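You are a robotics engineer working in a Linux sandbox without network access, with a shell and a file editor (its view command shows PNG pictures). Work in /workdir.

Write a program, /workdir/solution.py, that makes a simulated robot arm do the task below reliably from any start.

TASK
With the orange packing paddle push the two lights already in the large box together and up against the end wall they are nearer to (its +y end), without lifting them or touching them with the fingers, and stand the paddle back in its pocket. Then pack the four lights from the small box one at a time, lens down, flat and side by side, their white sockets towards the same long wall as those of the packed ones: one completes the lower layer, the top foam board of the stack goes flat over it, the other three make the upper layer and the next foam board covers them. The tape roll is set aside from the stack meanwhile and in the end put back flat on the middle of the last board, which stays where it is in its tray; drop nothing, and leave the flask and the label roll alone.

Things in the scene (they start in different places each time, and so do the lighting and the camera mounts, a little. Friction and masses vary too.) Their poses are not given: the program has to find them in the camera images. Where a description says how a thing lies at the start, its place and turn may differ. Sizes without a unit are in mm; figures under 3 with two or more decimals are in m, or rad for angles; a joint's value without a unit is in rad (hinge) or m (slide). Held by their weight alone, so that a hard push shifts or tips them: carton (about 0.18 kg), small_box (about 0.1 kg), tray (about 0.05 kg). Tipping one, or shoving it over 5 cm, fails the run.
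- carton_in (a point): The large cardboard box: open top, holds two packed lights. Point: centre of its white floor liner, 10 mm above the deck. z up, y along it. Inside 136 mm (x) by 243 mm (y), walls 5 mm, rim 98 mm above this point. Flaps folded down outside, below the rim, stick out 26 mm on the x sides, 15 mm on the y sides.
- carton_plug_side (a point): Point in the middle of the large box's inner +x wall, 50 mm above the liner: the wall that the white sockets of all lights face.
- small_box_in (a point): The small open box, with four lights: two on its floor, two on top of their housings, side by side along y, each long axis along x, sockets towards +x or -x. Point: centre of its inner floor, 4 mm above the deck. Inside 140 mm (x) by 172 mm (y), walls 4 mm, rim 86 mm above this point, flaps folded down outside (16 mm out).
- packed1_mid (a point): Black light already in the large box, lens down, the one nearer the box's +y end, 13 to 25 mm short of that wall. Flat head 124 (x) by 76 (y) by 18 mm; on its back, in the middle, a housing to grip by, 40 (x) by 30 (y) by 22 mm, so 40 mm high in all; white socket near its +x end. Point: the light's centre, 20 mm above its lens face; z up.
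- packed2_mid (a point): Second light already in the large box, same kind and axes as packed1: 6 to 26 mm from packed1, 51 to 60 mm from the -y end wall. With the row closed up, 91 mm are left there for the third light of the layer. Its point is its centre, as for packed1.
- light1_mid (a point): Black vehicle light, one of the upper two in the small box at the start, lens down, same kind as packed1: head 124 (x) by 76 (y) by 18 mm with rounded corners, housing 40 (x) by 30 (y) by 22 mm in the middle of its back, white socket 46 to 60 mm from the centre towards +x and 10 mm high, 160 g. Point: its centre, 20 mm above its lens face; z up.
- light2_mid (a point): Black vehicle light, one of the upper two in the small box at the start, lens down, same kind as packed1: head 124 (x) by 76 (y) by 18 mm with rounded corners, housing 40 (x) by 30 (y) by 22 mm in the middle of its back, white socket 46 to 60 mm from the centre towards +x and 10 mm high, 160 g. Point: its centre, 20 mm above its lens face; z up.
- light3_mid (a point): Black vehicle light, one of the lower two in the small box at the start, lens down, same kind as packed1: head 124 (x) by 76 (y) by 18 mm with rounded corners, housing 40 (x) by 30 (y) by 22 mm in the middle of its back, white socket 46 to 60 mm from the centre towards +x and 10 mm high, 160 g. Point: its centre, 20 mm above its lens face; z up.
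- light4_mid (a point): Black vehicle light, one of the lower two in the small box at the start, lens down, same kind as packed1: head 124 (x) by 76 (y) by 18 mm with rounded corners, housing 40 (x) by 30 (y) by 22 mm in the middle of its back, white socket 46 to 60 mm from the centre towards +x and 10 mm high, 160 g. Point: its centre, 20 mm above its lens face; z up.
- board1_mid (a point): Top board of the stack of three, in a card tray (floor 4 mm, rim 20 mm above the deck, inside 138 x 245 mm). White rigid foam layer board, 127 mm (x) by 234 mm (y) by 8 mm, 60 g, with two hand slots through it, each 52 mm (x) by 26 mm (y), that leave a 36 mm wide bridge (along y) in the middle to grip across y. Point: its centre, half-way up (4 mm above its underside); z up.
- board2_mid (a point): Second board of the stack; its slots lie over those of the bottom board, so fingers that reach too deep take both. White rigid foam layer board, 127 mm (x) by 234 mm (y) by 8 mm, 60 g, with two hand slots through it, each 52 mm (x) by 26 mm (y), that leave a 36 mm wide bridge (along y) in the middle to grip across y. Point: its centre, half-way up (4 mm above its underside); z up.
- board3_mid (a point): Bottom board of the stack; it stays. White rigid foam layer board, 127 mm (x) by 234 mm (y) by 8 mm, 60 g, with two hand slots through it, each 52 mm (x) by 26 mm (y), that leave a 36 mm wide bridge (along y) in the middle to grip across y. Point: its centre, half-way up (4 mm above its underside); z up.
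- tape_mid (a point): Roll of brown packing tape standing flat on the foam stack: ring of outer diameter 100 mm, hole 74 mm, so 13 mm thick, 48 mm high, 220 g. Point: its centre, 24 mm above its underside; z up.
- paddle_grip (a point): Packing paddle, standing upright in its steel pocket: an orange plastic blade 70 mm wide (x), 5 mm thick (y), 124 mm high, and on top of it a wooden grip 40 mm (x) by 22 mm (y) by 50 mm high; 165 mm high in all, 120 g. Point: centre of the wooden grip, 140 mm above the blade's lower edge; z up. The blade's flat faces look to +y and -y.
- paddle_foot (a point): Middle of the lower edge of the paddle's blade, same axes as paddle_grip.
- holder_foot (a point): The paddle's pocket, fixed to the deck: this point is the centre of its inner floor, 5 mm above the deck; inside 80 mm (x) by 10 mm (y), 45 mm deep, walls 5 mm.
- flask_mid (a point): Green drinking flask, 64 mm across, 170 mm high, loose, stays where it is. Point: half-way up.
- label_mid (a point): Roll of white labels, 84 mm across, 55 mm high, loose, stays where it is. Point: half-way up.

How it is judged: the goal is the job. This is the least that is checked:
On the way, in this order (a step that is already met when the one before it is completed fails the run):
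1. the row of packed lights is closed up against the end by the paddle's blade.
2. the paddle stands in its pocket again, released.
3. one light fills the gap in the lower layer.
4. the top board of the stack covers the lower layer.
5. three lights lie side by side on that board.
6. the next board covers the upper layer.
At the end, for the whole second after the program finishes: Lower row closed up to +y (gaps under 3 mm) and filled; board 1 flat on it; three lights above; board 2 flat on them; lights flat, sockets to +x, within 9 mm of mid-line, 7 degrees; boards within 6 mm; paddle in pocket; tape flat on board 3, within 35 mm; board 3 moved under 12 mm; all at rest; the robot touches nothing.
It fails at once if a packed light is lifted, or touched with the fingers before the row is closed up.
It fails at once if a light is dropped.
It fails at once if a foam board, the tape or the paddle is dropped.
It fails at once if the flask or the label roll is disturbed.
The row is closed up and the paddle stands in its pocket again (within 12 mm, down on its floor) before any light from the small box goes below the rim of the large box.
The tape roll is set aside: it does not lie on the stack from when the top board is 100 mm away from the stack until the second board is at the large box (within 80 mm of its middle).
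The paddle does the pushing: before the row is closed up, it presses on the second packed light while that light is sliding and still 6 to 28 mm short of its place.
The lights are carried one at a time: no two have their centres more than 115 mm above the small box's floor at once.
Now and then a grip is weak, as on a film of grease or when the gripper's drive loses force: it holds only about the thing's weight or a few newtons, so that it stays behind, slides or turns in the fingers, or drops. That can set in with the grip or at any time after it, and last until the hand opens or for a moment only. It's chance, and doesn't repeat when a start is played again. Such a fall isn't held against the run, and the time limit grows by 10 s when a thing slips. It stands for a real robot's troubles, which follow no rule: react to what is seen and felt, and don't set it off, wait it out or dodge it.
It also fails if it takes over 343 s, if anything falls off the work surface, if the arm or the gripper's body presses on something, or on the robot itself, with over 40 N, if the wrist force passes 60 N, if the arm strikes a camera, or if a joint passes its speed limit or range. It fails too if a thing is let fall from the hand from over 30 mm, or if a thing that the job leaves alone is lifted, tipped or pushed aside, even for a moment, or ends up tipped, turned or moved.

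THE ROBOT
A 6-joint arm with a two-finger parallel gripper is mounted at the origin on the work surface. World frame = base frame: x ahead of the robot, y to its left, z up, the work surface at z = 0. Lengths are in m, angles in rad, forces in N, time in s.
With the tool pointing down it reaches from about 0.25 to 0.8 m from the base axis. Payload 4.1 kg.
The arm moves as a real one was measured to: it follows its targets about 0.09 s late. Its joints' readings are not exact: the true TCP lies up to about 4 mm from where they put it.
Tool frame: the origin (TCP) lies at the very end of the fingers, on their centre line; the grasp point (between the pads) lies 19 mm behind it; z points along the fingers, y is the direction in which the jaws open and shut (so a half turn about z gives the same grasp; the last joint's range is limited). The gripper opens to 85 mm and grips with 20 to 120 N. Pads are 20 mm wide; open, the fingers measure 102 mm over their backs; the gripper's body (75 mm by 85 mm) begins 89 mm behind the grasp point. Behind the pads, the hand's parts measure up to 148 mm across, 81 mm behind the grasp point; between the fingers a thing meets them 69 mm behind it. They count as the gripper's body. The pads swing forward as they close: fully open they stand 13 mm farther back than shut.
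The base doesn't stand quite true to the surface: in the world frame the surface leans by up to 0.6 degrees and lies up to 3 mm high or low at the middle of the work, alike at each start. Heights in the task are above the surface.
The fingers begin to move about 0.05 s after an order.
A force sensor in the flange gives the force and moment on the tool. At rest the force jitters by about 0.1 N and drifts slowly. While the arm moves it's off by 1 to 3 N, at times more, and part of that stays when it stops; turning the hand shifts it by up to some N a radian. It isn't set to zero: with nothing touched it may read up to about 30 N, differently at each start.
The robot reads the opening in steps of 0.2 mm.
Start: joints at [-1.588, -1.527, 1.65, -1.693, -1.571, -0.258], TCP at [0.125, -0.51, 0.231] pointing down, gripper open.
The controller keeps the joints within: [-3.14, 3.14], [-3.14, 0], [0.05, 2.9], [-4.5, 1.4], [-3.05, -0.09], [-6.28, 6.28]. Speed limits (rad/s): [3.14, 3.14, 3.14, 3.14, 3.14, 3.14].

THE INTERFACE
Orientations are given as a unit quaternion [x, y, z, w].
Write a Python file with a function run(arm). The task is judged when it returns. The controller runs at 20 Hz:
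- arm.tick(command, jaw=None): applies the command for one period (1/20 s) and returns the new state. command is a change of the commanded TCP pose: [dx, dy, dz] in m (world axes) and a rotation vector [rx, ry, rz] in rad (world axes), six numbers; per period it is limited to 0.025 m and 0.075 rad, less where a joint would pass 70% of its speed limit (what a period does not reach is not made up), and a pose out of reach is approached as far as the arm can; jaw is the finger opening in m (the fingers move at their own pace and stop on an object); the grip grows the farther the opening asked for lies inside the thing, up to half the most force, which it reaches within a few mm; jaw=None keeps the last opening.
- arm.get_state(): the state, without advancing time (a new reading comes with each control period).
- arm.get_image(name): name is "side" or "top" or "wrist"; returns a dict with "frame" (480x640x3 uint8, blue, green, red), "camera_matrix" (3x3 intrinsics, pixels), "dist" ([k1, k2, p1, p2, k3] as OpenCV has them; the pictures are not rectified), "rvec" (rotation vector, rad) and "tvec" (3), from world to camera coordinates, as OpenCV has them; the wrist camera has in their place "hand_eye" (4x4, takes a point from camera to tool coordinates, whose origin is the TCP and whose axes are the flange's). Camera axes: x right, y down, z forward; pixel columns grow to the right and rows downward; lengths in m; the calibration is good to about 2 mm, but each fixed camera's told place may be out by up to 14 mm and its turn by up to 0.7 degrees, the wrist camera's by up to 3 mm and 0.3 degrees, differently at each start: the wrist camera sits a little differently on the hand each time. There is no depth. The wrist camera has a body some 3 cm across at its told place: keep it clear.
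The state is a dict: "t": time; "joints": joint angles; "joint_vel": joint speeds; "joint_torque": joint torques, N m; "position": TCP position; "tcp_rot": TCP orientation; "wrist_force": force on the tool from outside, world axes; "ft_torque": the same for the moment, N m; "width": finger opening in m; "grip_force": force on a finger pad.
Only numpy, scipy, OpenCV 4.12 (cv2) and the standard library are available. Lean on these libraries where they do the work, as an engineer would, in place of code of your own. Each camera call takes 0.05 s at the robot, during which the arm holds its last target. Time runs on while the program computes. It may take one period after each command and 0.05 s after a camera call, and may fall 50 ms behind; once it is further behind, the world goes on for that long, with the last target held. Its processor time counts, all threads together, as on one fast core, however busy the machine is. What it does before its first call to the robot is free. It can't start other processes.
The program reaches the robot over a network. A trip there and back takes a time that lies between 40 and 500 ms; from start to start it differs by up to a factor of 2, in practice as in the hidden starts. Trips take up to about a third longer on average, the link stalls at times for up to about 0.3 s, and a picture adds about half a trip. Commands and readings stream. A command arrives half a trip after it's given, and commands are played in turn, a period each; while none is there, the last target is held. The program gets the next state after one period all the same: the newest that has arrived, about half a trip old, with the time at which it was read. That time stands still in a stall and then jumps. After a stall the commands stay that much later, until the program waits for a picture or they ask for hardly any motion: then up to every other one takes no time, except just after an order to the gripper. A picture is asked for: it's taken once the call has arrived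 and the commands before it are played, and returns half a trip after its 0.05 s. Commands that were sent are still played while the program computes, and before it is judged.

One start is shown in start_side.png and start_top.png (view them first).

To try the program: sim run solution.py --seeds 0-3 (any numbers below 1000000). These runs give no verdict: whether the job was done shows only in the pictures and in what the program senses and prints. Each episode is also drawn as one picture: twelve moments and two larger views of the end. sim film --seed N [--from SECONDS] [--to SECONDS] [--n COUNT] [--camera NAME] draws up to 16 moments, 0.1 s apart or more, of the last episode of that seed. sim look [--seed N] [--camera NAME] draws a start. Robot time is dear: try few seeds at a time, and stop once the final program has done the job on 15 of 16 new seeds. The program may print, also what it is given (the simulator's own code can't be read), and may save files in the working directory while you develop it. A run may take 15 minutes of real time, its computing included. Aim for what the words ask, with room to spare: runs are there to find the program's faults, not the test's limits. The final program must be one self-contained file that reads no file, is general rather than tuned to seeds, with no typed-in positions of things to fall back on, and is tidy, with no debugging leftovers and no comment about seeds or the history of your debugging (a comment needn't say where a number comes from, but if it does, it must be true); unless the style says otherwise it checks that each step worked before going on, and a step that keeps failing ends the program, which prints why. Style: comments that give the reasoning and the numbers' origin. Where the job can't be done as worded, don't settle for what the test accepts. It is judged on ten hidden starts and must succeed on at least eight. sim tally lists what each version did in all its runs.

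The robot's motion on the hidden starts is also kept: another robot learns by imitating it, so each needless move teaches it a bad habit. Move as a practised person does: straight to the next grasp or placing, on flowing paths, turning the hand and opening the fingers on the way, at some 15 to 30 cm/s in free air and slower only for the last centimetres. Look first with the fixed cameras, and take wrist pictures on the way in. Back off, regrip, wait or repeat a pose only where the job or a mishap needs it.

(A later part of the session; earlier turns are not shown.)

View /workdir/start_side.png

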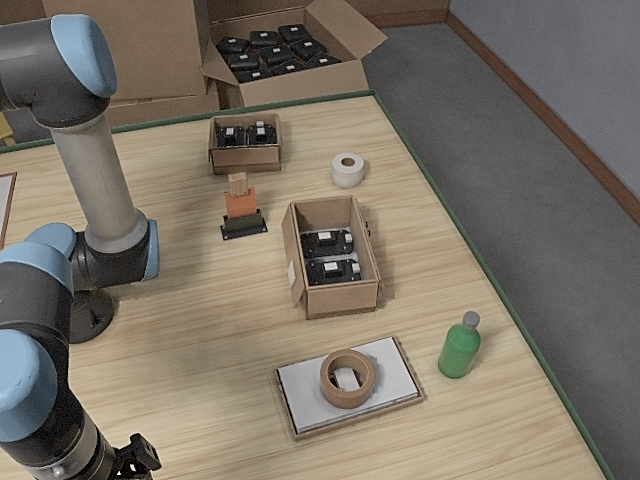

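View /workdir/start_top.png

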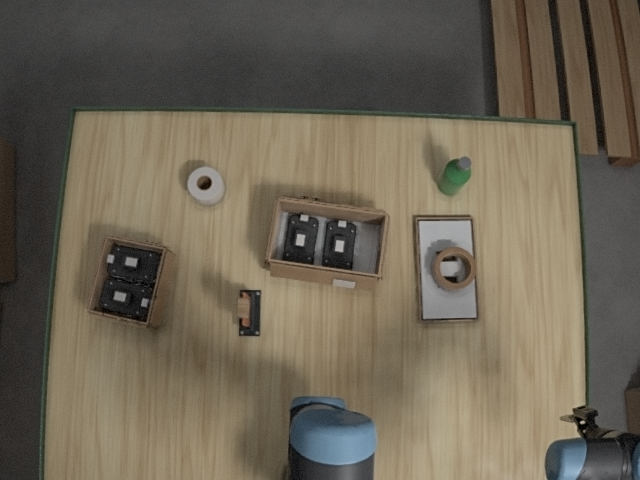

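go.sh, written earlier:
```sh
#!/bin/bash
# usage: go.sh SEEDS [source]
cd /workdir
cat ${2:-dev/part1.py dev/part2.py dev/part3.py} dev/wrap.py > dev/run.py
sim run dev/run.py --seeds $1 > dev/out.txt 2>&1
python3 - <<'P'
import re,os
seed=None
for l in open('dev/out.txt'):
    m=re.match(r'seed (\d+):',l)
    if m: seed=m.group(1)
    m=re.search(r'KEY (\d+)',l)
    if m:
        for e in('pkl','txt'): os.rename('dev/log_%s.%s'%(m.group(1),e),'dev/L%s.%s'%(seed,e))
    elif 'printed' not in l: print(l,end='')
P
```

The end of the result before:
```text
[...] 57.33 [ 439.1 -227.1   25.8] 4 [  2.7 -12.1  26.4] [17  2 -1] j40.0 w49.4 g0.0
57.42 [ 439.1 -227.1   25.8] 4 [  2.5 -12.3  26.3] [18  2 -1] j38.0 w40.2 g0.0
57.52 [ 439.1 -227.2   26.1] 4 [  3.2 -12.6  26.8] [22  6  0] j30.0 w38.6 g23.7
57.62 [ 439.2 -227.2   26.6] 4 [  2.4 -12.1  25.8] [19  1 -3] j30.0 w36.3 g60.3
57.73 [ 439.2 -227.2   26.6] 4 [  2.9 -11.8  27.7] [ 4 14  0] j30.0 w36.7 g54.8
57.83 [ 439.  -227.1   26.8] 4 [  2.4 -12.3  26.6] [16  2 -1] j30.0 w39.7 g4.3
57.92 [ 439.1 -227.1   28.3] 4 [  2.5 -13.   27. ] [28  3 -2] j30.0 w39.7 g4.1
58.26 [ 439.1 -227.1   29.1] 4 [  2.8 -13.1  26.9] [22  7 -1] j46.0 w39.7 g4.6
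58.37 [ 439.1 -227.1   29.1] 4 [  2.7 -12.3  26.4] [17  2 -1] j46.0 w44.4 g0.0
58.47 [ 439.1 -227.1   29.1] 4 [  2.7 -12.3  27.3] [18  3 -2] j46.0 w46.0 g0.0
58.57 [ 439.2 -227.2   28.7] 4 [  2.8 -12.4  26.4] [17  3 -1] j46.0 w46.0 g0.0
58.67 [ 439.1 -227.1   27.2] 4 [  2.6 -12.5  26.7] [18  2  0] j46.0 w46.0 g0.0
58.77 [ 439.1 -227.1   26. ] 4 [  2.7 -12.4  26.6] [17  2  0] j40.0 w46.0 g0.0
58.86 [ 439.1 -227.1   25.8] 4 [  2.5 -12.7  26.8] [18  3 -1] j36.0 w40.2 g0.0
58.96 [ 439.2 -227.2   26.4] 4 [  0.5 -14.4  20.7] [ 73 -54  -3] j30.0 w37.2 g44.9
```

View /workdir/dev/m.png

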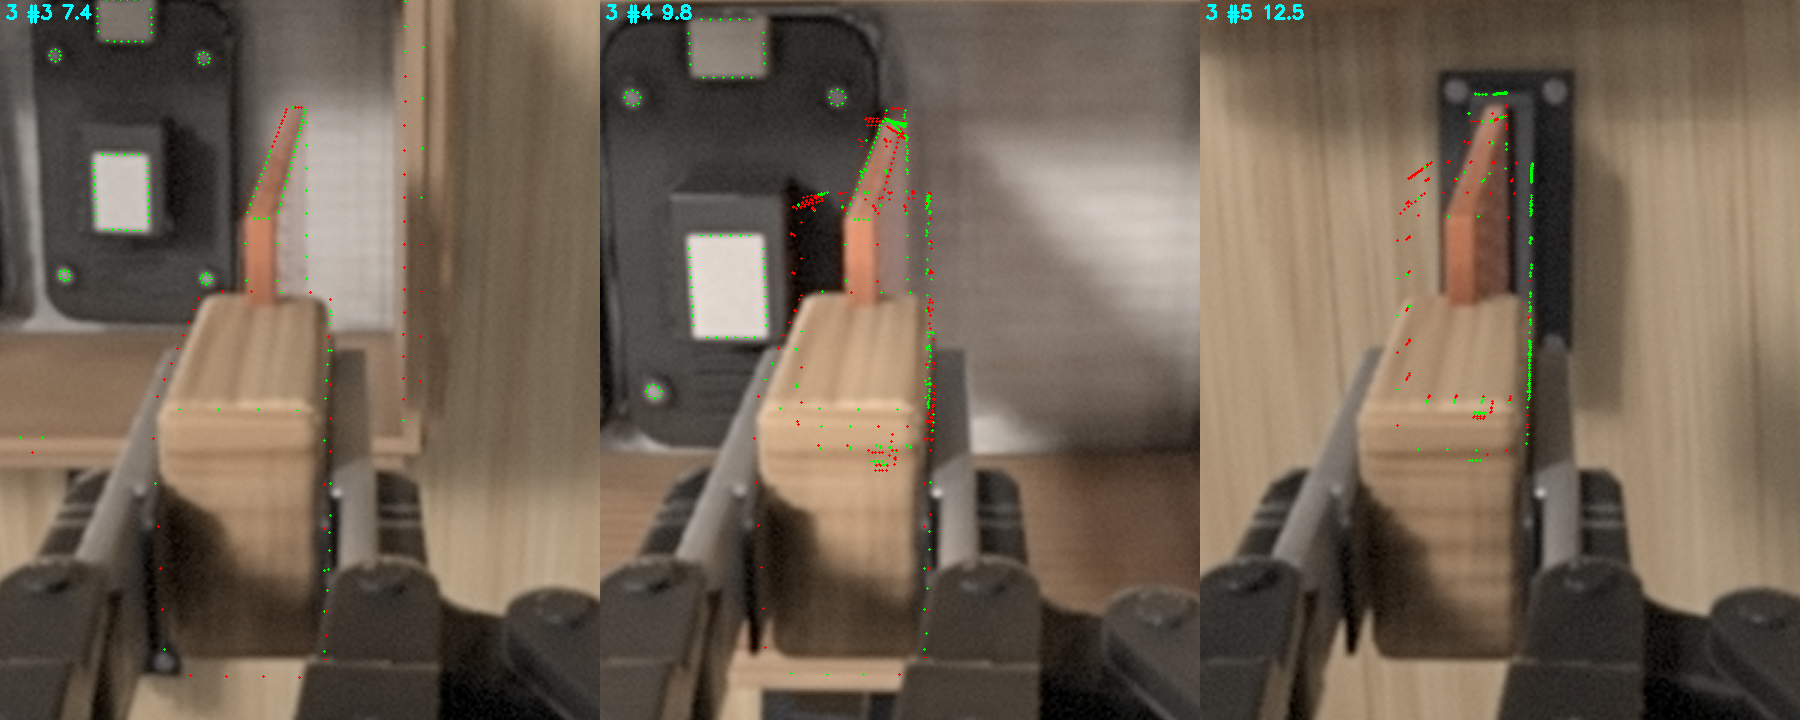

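```bash
cd /workdir && wc -l solution.py && sed -n 1,480p solution.py
```

```bash
cd /workdir && sed -n 480,900p solution.py
```

```bash
cd /workdir && sed -n 900,1400p solution.py
```

```bash
cd /workdir && cat dev/go.sh dev/wrap.py dev/ed.py dev/show.py dev/fits.py dev/tk.py dev/holds.py; ls dev; sim tally
```

```text
1539 solution.py
"""Closes up the row with the paddle, then packs four lights and two foam boards.

The top camera gives the rough layout. On the way in to each grasp and placing the wrist
camera fits edge models of the things, which locates them to about 1 mm relative to the
fingers. The gripper's readings show when a load slips; it is then measured again in the
hand, gripped afresh, or looked for where it fell.
"""
import cv2
import numpy as np
from numpy.linalg import inv, norm
from scipy.interpolate import BSpline
from scipy.spatial.transform import Rotation

cv2.setNumThreads(1)
MM = 1e-3
DEG = np.pi / 180


class Failure(Exception):
    """The job cannot go on."""


class Mishap(Exception):
    """A step went wrong in a way that another try may put right."""


class Slip(Mishap):
    """The grip has changed."""


class Bump(Mishap):
    """The hand or its load has met something."""


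# ---------------------------------------------------------------------------------------
# Poses are 4x4 matrices in metres. A thing's origin is the middle of its underside (of the
# inner floor for the boxes and the pocket), with the axes of the task description.

def pose(x=0.0, y=0.0, z=0.0, yaw=0.0):
    c, s = np.cos(yaw), np.sin(yaw)
    return np.array([[c, -s, 0, x], [s, c, 0, y], [0, 0, 1, z], [0, 0, 0, 1.0]])


def shift(x=0.0, y=0.0, z=0.0):
    """A translation given in mm."""
    return pose(x * MM, y * MM, z * MM)


def rigid(position, rotvec):
    T = np.eye(4)
    T[:3, :3] = cv2.Rodrigues(np.array(rotvec, float))[0]
    T[:3, 3] = position
    return T


def apply(T, points):
    return np.asarray(points, float) @ T[:3, :3].T + T[:3, 3]


def wrap(angle, period=2 * np.pi):
    return (angle + period / 2) % period - period / 2


def yaw_of(T):
    return np.arctan2(T[1, 0], T[0, 0])


def tilt_of(T):
    """The angle of the z axis from the vertical, in degrees."""
    return np.arccos(min(1.0, abs(T[2, 2]))) / DEG


def level(T):
    return pose(*T[:3, 3], yaw_of(T))


def at_height(T, z):
    return pose(z=z - T[2, 3]) @ T


def offset(reference, T):
    """Where T lies in the reference's axes, in mm."""
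    return (inv(reference) @ T)[:3, 3] / MM


def angle_between(A, B):
    return norm(cv2.Rodrigues(A[:3, :3].T @ B[:3, :3])[0]) / DEG


def corners(xs, ys, zs):
    """All combinations of coordinates given in mm, as points."""
    return np.array([(x, y, z) for x in xs for y in ys for z in zs], float) * MM


def best(options):
    """Of (thing, score) pairs the one with the highest score."""
    return max(options, key=lambda option: option[1])


# ---------------------------------------------------------------------------------------
# Edge models. A row holds a point on an edge, the edge's direction, the direction into the
# face, the picture channel that shows the edge, whether the face is the higher (+1) or lower
# (-1) side in that channel or may be either (0), and the range of viewpoints for which the
# row counts. Sizes are given in mm.

GREY, WARM, RED = range(3)
ANY_VIEW = (-99, 99)


def line(a, b, inward, channel, sign, step):
    a, b = np.array(a, float), np.array(b, float)
    n = max(2, round(norm(b - a) / step))
    points = a + np.outer((np.arange(n) + 0.5) / n, b - a)
    return np.c_[points * MM, np.tile([*(b - a) / norm(b - a), *inward, channel, sign, *ANY_VIEW], (n, 1))]


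def rectangle(size, z, channel, sign, step, centre=(0, 0), corner=2):
    (hx, hy), (cx, cy) = np.divide(size, 2), centre
    sides = []
    for s in (-1, 1):
        x, y = cx + s * hx, cy + s * hy
        sides += [line((x, cy - hy + corner, z), (x, cy + hy - corner, z), (-s, 0, 0), channel, sign, step),
                  line((cx - hx + corner, y, z), (cx + hx - corner, y, z), (0, -s, 0), channel, sign, step)]
    return np.vstack(sides)


def circle(diameter, z, channel, sign, n, centre=(0, 0)):
    a = np.arange(n) * 2 * np.pi / n
    out = np.c_[np.cos(a), np.sin(a), np.zeros(n)]
    return np.c_[(out * diameter / 2 + [*centre, z]) * MM, np.cross([0, 0, 1], out), -out,
                 np.tile([channel, sign, *ANY_VIEW], (n, 1))]


def block_edges(low, high, eye, step):
    """Those edges of a block that border a face turned towards the eye."""
    bounds, edges = np.array([low, high], float), []
    for along, (i, j) in enumerate(((1, 2), (0, 2), (0, 1))):
        for m, n in ((0, 0), (0, 1), (1, 0), (1, 1)):
            ends, outward = bounds.copy(), np.zeros(3)
            ends[:, i], ends[:, j], outward[i], outward[j] = bounds[m, i], bounds[n, j], 2 * m - 1, 2 * n - 1
            if np.any(outward * (eye - ends[0]) > 0):
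                ends[:, along] += (1, -1)
                face = j if outward[i] * (eye[i] - ends[0, i]) > outward[j] * (eye[j] - ends[0, j]) else i
                edges.append(line(*ends, -outward * np.eye(3)[face], GREY, 0, min(step, np.ptp(ends[:, along]) / 4)))
    return np.vstack(edges)


def seen_from(side, model, margin=0.0):
    """Edges that count only when the camera is on the face's side of them (+1) or beyond
    them (-1), by more than the margin, a share of the camera's height."""
    return np.c_[model[:, :11], np.tile([margin, 99] if side > 0 else [-99, -margin], (len(model), 1))]


def moved_model(model, T):
    return np.c_[apply(T, model[:, :3]), model[:, 3:6] @ T[:3, :3].T, model[:, 6:9] @ T[:3, :3].T, model[:, 9:]]


def signed(model, contrast):
    sign = np.float32(model[:, 10:11])
    return np.where(sign == 0, np.abs(contrast), sign * contrast)


def four(x, y):
    return [(x, y), (x, -y), (-x, y), (-x, -y)]


# The light's label, screws and socket width, the pocket's plate and bolts and the outline of
# the pads are not in the task description: they were measured in wrist pictures.
LABEL = shift(-4, 0, 40.3)
LIGHT = np.vstack([moved_model(rectangle((26.3, 18.3), 0, GREY, 1, 2.5), LABEL),
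                   rectangle((14, 18.2), 28, GREY, 1, 2.5, (53, 0)),
                   *[circle(4, 20.8, GREY, 1, 8, c) for c in four(40, 26)]])
# Next to the rim lies a darker inner wall or, seen from outside, the contents in any shade.
CARTON = np.vstack([seen_from(1, rectangle((136, 243), 98, GREY, -1, 7), 0.03),
                    seen_from(-1, rectangle((136, 243), 98, GREY, 0, 7)),
                    rectangle((146, 253), 98, GREY, 1, 14)])
# Where a board's side is in sight, it and the boards below blend into the white top.
SLOTS = np.vstack([rectangle((52, 26), 8, GREY, -1, 5, (0, y)) for y in (-31, 31)])
BOARD = np.vstack([seen_from(1, rectangle((127.2, 234.2), 8, GREY, 1, 6, corner=4), 0.15), SLOTS])
TAPE = np.vstack([seen_from(1, circle(100, 48, RED, 1, 48)), seen_from(-1, circle(100, 0, RED, 1, 48)),
                  circle(74, 48, GREY, 0, 48)])
ROLL = circle(84, 55, WARM, -1, 36)
POCKET = np.vstack([seen_from(1, rectangle((110, 50), -2.5, GREY, -1, 3)),
                    seen_from(-1, rectangle((110, 50), -5, GREY, -1, 3)),
                    *[circle(8, -1, GREY, 1, 8, c) for c in four(47, 17.5)]])


def carton_in_colour(floor):
    """The carton with its colourless contents, whose white floor is at that height. Colour is
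    too blurred to measure by, but it tells the rim from the flaps' edges beside it."""
    return np.vstack([CARTON, seen_from(1, rectangle((136, 243), floor, WARM, -1, 8)),
                      seen_from(-1, rectangle((136, 243), 98, WARM, -1, 4))])


def pad_recess(width):
    """How far the fingertips stand behind the TCP at an opening, both in mm. The pads swing
    on an arc, level with the TCP when shut and 13 mm back when fully open."""
    return 57.2 - np.sqrt(57.5 ** 2 - (width / 2 - 5.7) ** 2)


def pads_model(width):
    tip, edges = -pad_recess(width), []
    for s in (-1, 1):
        inner, outer = s * (width / 2 + 0.15), s * (width / 2 + 6.85)
        edges += [line((9.7, inner + s, tip), (9.7, outer - s, tip), (-1, 0, 0), GREY, -1, 0.7),
                  line((9.7, outer, tip - 1), (9.7, outer, tip - 17), (0, -s, 0), GREY, -1, 1.5),
                  line((8.5, inner, tip), (-8.5, inner, tip), (0, s, 0), GREY, -1, 1.5),
                  line((-9.7, inner, tip - 1), (-9.7, inner, tip - 33), (0, s, 0), GREY, -1, 2)]
    return np.vstack(edges)


def hand_blocks(width):
    """Blocks around the links, the pads and the fingers' backs, in tool axes."""
    half, tip = width / 2, -pad_recess(width)
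    blocks = [corners((-20, 20), (-75, 75), (tip - 100, -135))]
    for s in (-1, 1):
        blocks += [corners((-20, 20), (s * (half - 1), s * 80), (tip - 86, -135)),
                   corners((-11, 11), (s * (half - 1), s * (half + 9)), (tip + 1, tip - 86)),
                   corners((-8, 8), (s * half, s * (half + 18)), (tip - 30, tip - 86))]
    return blocks


def hand_points(width):
    """Points on the outside of the fingers, links, body, wrist and camera, in tool axes."""
    def across(half):
        return np.linspace(-half, half, 5)

    return np.vstack([corners((-10, 10), across(width / 2 + 8), (0, -20)),
                      corners((-10, 10), across(width / 2 + 16), (-40, -62)),
                      corners((-20, 20), across(width / 2 + 32), (-85,)),
                      corners((-38, 0, 38), across(74), (-115,)), corners((-50, 50), across(50), (-190, -290)),
                      corners((64, 94), (0, 30), (-172,))])


# ---------------------------------------------------------------------------------------
# Pictures

GAMMA = 2.2
# Sigmas of the fits, in mm and degrees along and about the thing's own axes.
ON_DECK = (5, 5, 0.1, 0.1, 0.1, 5)          # the height is taken as known
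FIRST_SIGHT = (5, 5, 3, 0.4, 0.4, 3)
SEEN_BEFORE = (3, 3, 0.3, 0.1, 0.1, 1)
FREE = (3, 3, 3, 4, 4, 3)


class View:
    """One picture and the pose of the camera that took it."""

    def __init__(self, shot, camera):
        self.frame, self.camera = shot["frame"], camera
        self.K, self.dist = np.array(shot["camera_matrix"], float), np.array(shot["dist"], float)
        b, g, r = cv2.split(self.frame.astype(np.float32))
        grey = 0.114 * b + 0.587 * g + 0.299 * r
        # Colour is divided by brightness, so that shade and glints hardly change it. The
        # factors give the three channels edges of like strength.
        self.maps = np.stack([grey, 200 * (r - b) / (grey + 30), 400 * (r - g) / (grey + 30)])
        self.clear = np.zeros(grey.shape, np.uint8)
        self.clear[4:-4, 4:-4] = 1

    def orange(self):
        """The level of red that the paddle's blade passes. Most of a picture is wood; cardboard
        and tape lie up to 55 above it, the blade 70 to 130."""
        return np.median(self.maps[RED, ::8, ::8]) + 68

    def project(self, points):
        """OpenCV's lens model, without the derivatives that make cv2.projectPoints slow."""
        local = apply(inv(self.camera), points)
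        # Far outside the picture the polynomial would fold points back in.
        x, y = (np.clip(local[..., k] / np.maximum(local[..., 2], 0.01), -1, 1) for k in (0, 1))
        (k1, k2, p1, p2, k3), r2 = self.dist, x * x + y * y
        gain = 1 + r2 * (k1 + r2 * (k2 + r2 * k3)) + 2 * (p1 * y + p2 * x)
        return np.stack([x * gain + p2 * r2, y * gain + p1 * r2], axis=-1) * np.diag(self.K)[:2] + self.K[:2, 2]

    def scale(self, points):
        """Pixels per metre at those points."""
        return self.K[0, 0] / norm(np.mean(points, axis=0) - self.camera[:3, 3])

    def slide(self, T, z):
        """T moved along the line of sight to the height z."""
        eye = self.camera[:3, 3]
        return pose(*eye + (T[:3, 3] - eye) * (z - eye[2]) / (T[2, 3] - eye[2]), yaw_of(T))

    def outline(self, points):
        mask = np.zeros_like(self.clear)
        cv2.fillConvexPoly(mask, cv2.convexHull(self.project(points).round().astype(np.int32)), 1)
        return mask

    def block(self, points):
        """Marks what a convex body hides."""
        self.clear[self.outline(points) > 0] = 0

    def visible(self, model, T, mask=None):
        mask = self.clear if mask is None else self.clear & mask
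        uv = np.float32(self.project(apply(T, model[:, :3])))
        in_sight = cv2.remap(mask, uv[None], None, cv2.INTER_NEAREST)[0] > 0
        to_camera = (inv(T) @ self.camera)[:3, 3] - model[:, :3]
        side = np.sum(to_camera * model[:, 6:9], axis=1) / np.maximum(np.abs(to_camera[:, 2]), 0.02)
        return model[in_sight & (side > model[:, 11]) & (side <= model[:, 12])]

    def plan(self, T, size, cell):
        """The three channels and the mask of what is in clear sight, resampled on the xy plane
        of T, and the map from cells to the world. Sizes in mm."""
        w, h, cell = round(size[0] / cell), round(size[1] / cell), cell * MM
        to_world = T[:, [0, 1, 3]] @ [[cell, 0, -cell * (w - 1) / 2], [0, cell, -cell * (h - 1) / 2], [0, 0, 1]]
        H = (inv(self.camera) @ to_world)[:3]
        uv = cv2.initUndistortRectifyMap(self.K, self.dist, inv(H), np.eye(3), (w, h), cv2.CV_32FC2)[0]
        return [cv2.remap(m, uv, None, cv2.INTER_LINEAR) for m in (*self.maps, self.clear)], to_world[:3]

    def edges(self, model, T):
        """Pixel places of the model's points and unit normals that point into the faces."""
        points, turn = apply(T, model[:, :3]), T[:3, :3].T * MM
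        uv, along, inward = self.project([points, points + model[:, 3:6] @ turn, points + model[:, 6:9] @ turn])
        normal = (along - uv)[:, ::-1] * [1, -1]
        normal *= np.where(np.sum(normal * (inward - uv), axis=1, keepdims=True) < 0, -1, 1)
        return uv, normal / (norm(normal, axis=1, keepdims=True) + 1e-9)

    def blurred(self, pixels):
        return np.stack([cv2.GaussianBlur(m, (0, 0), pixels) for m in self.maps])

    def read(self, model, uv, maps):
        """Each row of uv read in the channel of its model point."""
        height, width = self.clear.shape
        u, v = np.float32(uv[..., 0]), np.float32(np.clip(uv[..., 1], 0, height - 1) + model[:, 9:10] * height)
        return cv2.remap(maps.reshape(-1, width), u, v, cv2.INTER_LINEAR, borderMode=cv2.BORDER_REPLICATE)

    def support(self, model, uv, across, maps):
        """How well the picture bears out each edge point, from -1 to 1."""
        # Colour changes over some 6 px, so it is compared at least 3 px to either side.
        colour = model[:, 9, None] != GREY
        across = across * np.where(colour, np.maximum(1, 3 / (norm(across, axis=2) + 1e-6)), 1)[..., None].astype(np.float32)
        contrast = self.read(model, uv + across, maps) - self.read(model, uv - across, maps)
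        return np.tanh(signed(model, contrast) / np.float32(np.where(colour, 30, 15)))

    def search(self, model, T, reach, turn=0, ends=(0,)):
        """The best match on a grid of places within reach (mm, or mm in x and y) of T and of
        turns about its z axis, up to turn (degrees) either side of each of the ends."""
        def spread(limit, step):
            return np.arange(-np.ceil(limit / step), np.ceil(limit / step) + 1) * step

        if len(model) < 12:
            return T
        points = apply(T, model[:, :3])
        reach = np.broadcast_to(reach, 2) * MM
        pitch = max(reach.max() / 10, 1.2 / self.scale(points))
        blur = 0.6 * pitch * self.scale(points)
        maps = self.blurred(blur)
        grid = np.array([(x, y) for x in spread(reach[0], pitch) for y in spread(reach[1], pitch)])
        slope = np.stack([self.project(points + T[:3, k] * MM) - self.project(points) for k in (0, 1)], 1) / MM
        moves, matches = np.float32(grid @ slope), []
        for yaw in np.add.outer(ends, spread(turn * DEG, 2 * pitch / norm(model[:, :2], axis=1).max())).flat:
            uv, normal = np.float32(self.edges(model, T @ pose(yaw=yaw)))[:, :, None]
            score = self.support(model, uv + moves, 1.3 * blur * normal, maps).mean(axis=0)
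            matches.append((T @ pose(*grid[score.argmax()], 0, yaw), score.max()))
        return best(matches)[0]

    def hunt(self, model, T, pivot, spread, blurs, count=2500):
        """Searches all six freedoms for a thing that has slipped or fallen: random poses within
        the spread (mm and degrees, along and about the pivot's axes) around T, of which the
        best are varied ever less while the picture is blurred (mm) ever less. Returns the
        best few that differ."""
        rng, spread = np.random.default_rng(0), np.array(spread, float)
        model = moved_model(model[::1 + len(model) // 110], inv(pivot) @ T)
        scale, radius = self.scale([pivot[:3, 3]]), norm(model[:, :3], axis=1).mean() / MM
        unit = np.r_[np.ones(3), np.full(3, 1 / (radius * DEG))]      # what moves the edges by about 1 mm
        trials = rng.uniform(-spread, spread, (3 * count, 6))
        for blur in blurs:
            R = pivot[:3, :3] @ Rotation.from_euler("ZYX", trials[:, :2:-1] * DEG).as_matrix()
            t = apply(pivot, trials[:, :3] * MM)
            uv, ahead = (self.project((p @ R.transpose(0, 2, 1) + t[:, None]).transpose(1, 0, 2))
                         for p in (model[:, :3], model[:, :3] + model[:, 6:9] * MM))
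            across = (ahead - uv) * (1.3 * blur * MM * scale / (norm(ahead - uv, axis=2, keepdims=True) + 1e-6))
            in_sight = cv2.remap(self.clear, np.float32(uv), None, cv2.INTER_NEAREST)
            score = (self.support(model, uv, across, self.blurred(0.7 * blur * MM * scale)) * in_sight).mean(axis=0)
            order = np.argsort(-score)[:count // 4]
            kept = order[:1]
            for k in order:
                if len(kept) < 30 and norm((trials[kept] - trials[k]) / unit, axis=1).min() > 1.5 * blur:
                    kept = np.append(kept, k)
            parents = trials[kept]
            noise = rng.normal(size=(count, 6)) * rng.uniform(0.2, 1.5, (count, 1)) * blur * unit
            trials = np.vstack([parents, np.clip(parents[np.arange(count) % len(kept)] + noise, -spread, spread)])
        return [pivot @ rigid(p[:3] * MM, Rotation.from_euler("ZYX", p[:2:-1] * DEG).as_rotvec()) @ inv(pivot) @ T
                for p in parents[:5]]

    def measure(self, model, T, reach):
        """For each model point the strongest nearby edge: place, normal, strength, distance."""
        uv, normal = self.edges(model, T)
        steps = np.arange(-reach - 1, reach + 1.1, 0.5)
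        profile = self.read(model, uv[:, None] + steps[:, None] * normal[:, None], self.maps)
        # The lens blurs light, not pixel values: with the gamma left in, bright faces would
        # measure about a pixel too wide.
        top = np.abs(profile).max(axis=1, keepdims=True) + 1
        profile = np.where(model[:, 9:10] == GREY, top / GAMMA * np.abs(profile / top) ** GAMMA, profile)
        slope = signed(model, cv2.GaussianBlur(profile[:, 2:] - profile[:, :-2], (7, 1), 1.3))
        before, here, after, steps = slope[:, :-2], slope[:, 1:-1], slope[:, 2:], steps[2:-2]
        peaks = np.maximum(here, 0) * (here >= before) * (here >= after)
        rows, k = np.arange(len(model)), np.argmax(np.sqrt(peaks) * np.exp(-0.5 * (steps / reach) ** 2), axis=1)
        a, b, c = before[rows, k], here[rows, k], after[rows, k]
        distance = steps[k] + 0.25 * np.clip((a - c) / np.minimum(a - 2 * b + c, -1e-6), -1, 1)
        return uv + distance[:, None] * normal, normal, peaks[rows, k], distance

    def fit(self, model, T, sigma, reaches=(3, 2, 2), pivot=None):
        """The pose that puts the model on the picture's edges, and the share of its points
        that then lie on one. sigma says how far T may be out, in its own axes or the pivot's:
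        what the picture does not show stays as it was."""
        if len(model) < 12:
            return T, 0.0
        pivot, sigma = T if pivot is None else pivot, np.multiply(sigma, [MM] * 3 + [DEG] * 3)
        from_pivot, d = inv(pivot) @ T, np.zeros(6)
        blur = np.where(model[:, 9] == GREY, 1.0, 2.0)

        def moved(by):
            return pivot @ rigid(*np.split(by * sigma, 2)) @ from_pivot

        for reach in reaches:
            found, normal, strength, _ = self.measure(model, moved(d), reach)
            uv = self.project([apply(moved(d + e), model[:, :3]) for e in np.vstack([np.zeros(6), 0.01 * np.eye(6)])])
            error = np.sum((uv - found) * normal, axis=2) * np.clip(strength / 6, 0, 1) / blur
            jacobian, change = (error[1:] - error[0]).T / 0.01, np.zeros(6)
            for _ in range(5):
                # Cauchy weights drop stray edges. Neighbouring points share their errors, so
                # each counts as good to 0.7 px only.
                trust = 1 / np.hypot(1, (error[0] + jacobian @ change) * 3 / reach) / 0.7
                change = -np.linalg.lstsq(np.vstack([trust[:, None] * jacobian, np.eye(6)]),
                                          np.r_[trust * error[0], d], rcond=None)[0]
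            d = d + change
        _, _, strength, distance = self.measure(model, moved(d), 3)
        return moved(d), np.mean((strength > 2.5 / blur) & (np.abs(distance) < blur))

    def locate(self, model, T, sigma, reach, turn=0, mask=None):
        """A search around T, then a fit."""
        T = self.search(self.visible(model, T, mask), T, reach, turn)
        return self.fit(self.visible(model, T, mask), T, sigma)


def disc(n):
    return cv2.getStructuringElement(cv2.MORPH_ELLIPSE, (n, n))


def blobs(mask, to_world):
    """The regions of a plan's mask, largest first: pose with x along the long side, and
    length and width in mm."""
    cell, found = norm(to_world[:, 0]) / MM, []
    for contour in cv2.findContours(mask.astype(np.uint8), cv2.RETR_CCOMP, cv2.CHAIN_APPROX_SIMPLE)[0]:
        if cv2.contourArea(contour, oriented=True) < -4:            # holes run the other way
            centre, (a, b), angle = cv2.minAreaRect(contour)
            angle = angle * DEG + (np.pi / 2 if b > a else 0)
            axis = to_world[:2, :2] @ [np.cos(angle), np.sin(angle)]
            T = pose(*to_world @ [*centre, 1], np.arctan2(axis[1], axis[0]))
            found.append((T, (max(a, b) + 1) * cell, (min(a, b) + 1) * cell))
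    return sorted(found, key=lambda blob: -blob[1] * blob[2])


def find_labels(view, centre, size, slack=0):
    """Small white patches the size of a light's label, give or take slack mm, in the plane of centre."""
    (grey, warm, _, clear), to_world = view.plan(centre, size, 2)
    raised = cv2.morphologyEx(grey, cv2.MORPH_TOPHAT, np.ones((17, 17), np.uint8))
    white = (raised > 25) & (raised > 0.6 * cv2.dilate(raised, np.ones((9, 9), np.uint8))) & (warm < 30)
    white = cv2.morphologyEx(white & clear, cv2.MORPH_OPEN, np.ones((4, 4), np.uint8))
    return [T for T, length, width in blobs(white, to_world)
            if abs(length - 28) < 8 + slack and abs(width - 19.5) < 6.5 + slack]


def find_lights(view, centre, size, sigma):
    """Level lights at about the height of centre, within an area of that size, best first."""
    lights = []
    for label in find_labels(view, centre @ LABEL, size):
        # A label's outline gives its direction but roughly, and not which end has the socket.
        guess = view.search(moved_model(LIGHT, inv(LABEL)), label, 2, 15, (0, np.pi)) @ inv(LABEL)
        lights.append(view.fit(view.visible(LIGHT, guess), guess, sigma))
    return [T for T, quality in sorted(lights, key=lambda light: -light[1]) if quality > 0.7]


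# ---------------------------------------------------------------------------------------
# The things that are carried

FLIP = np.diag([1.0, -1.0, -1.0, 1.0])      # the tool pointing down
HALF_TURN = pose(yaw=np.pi)
```

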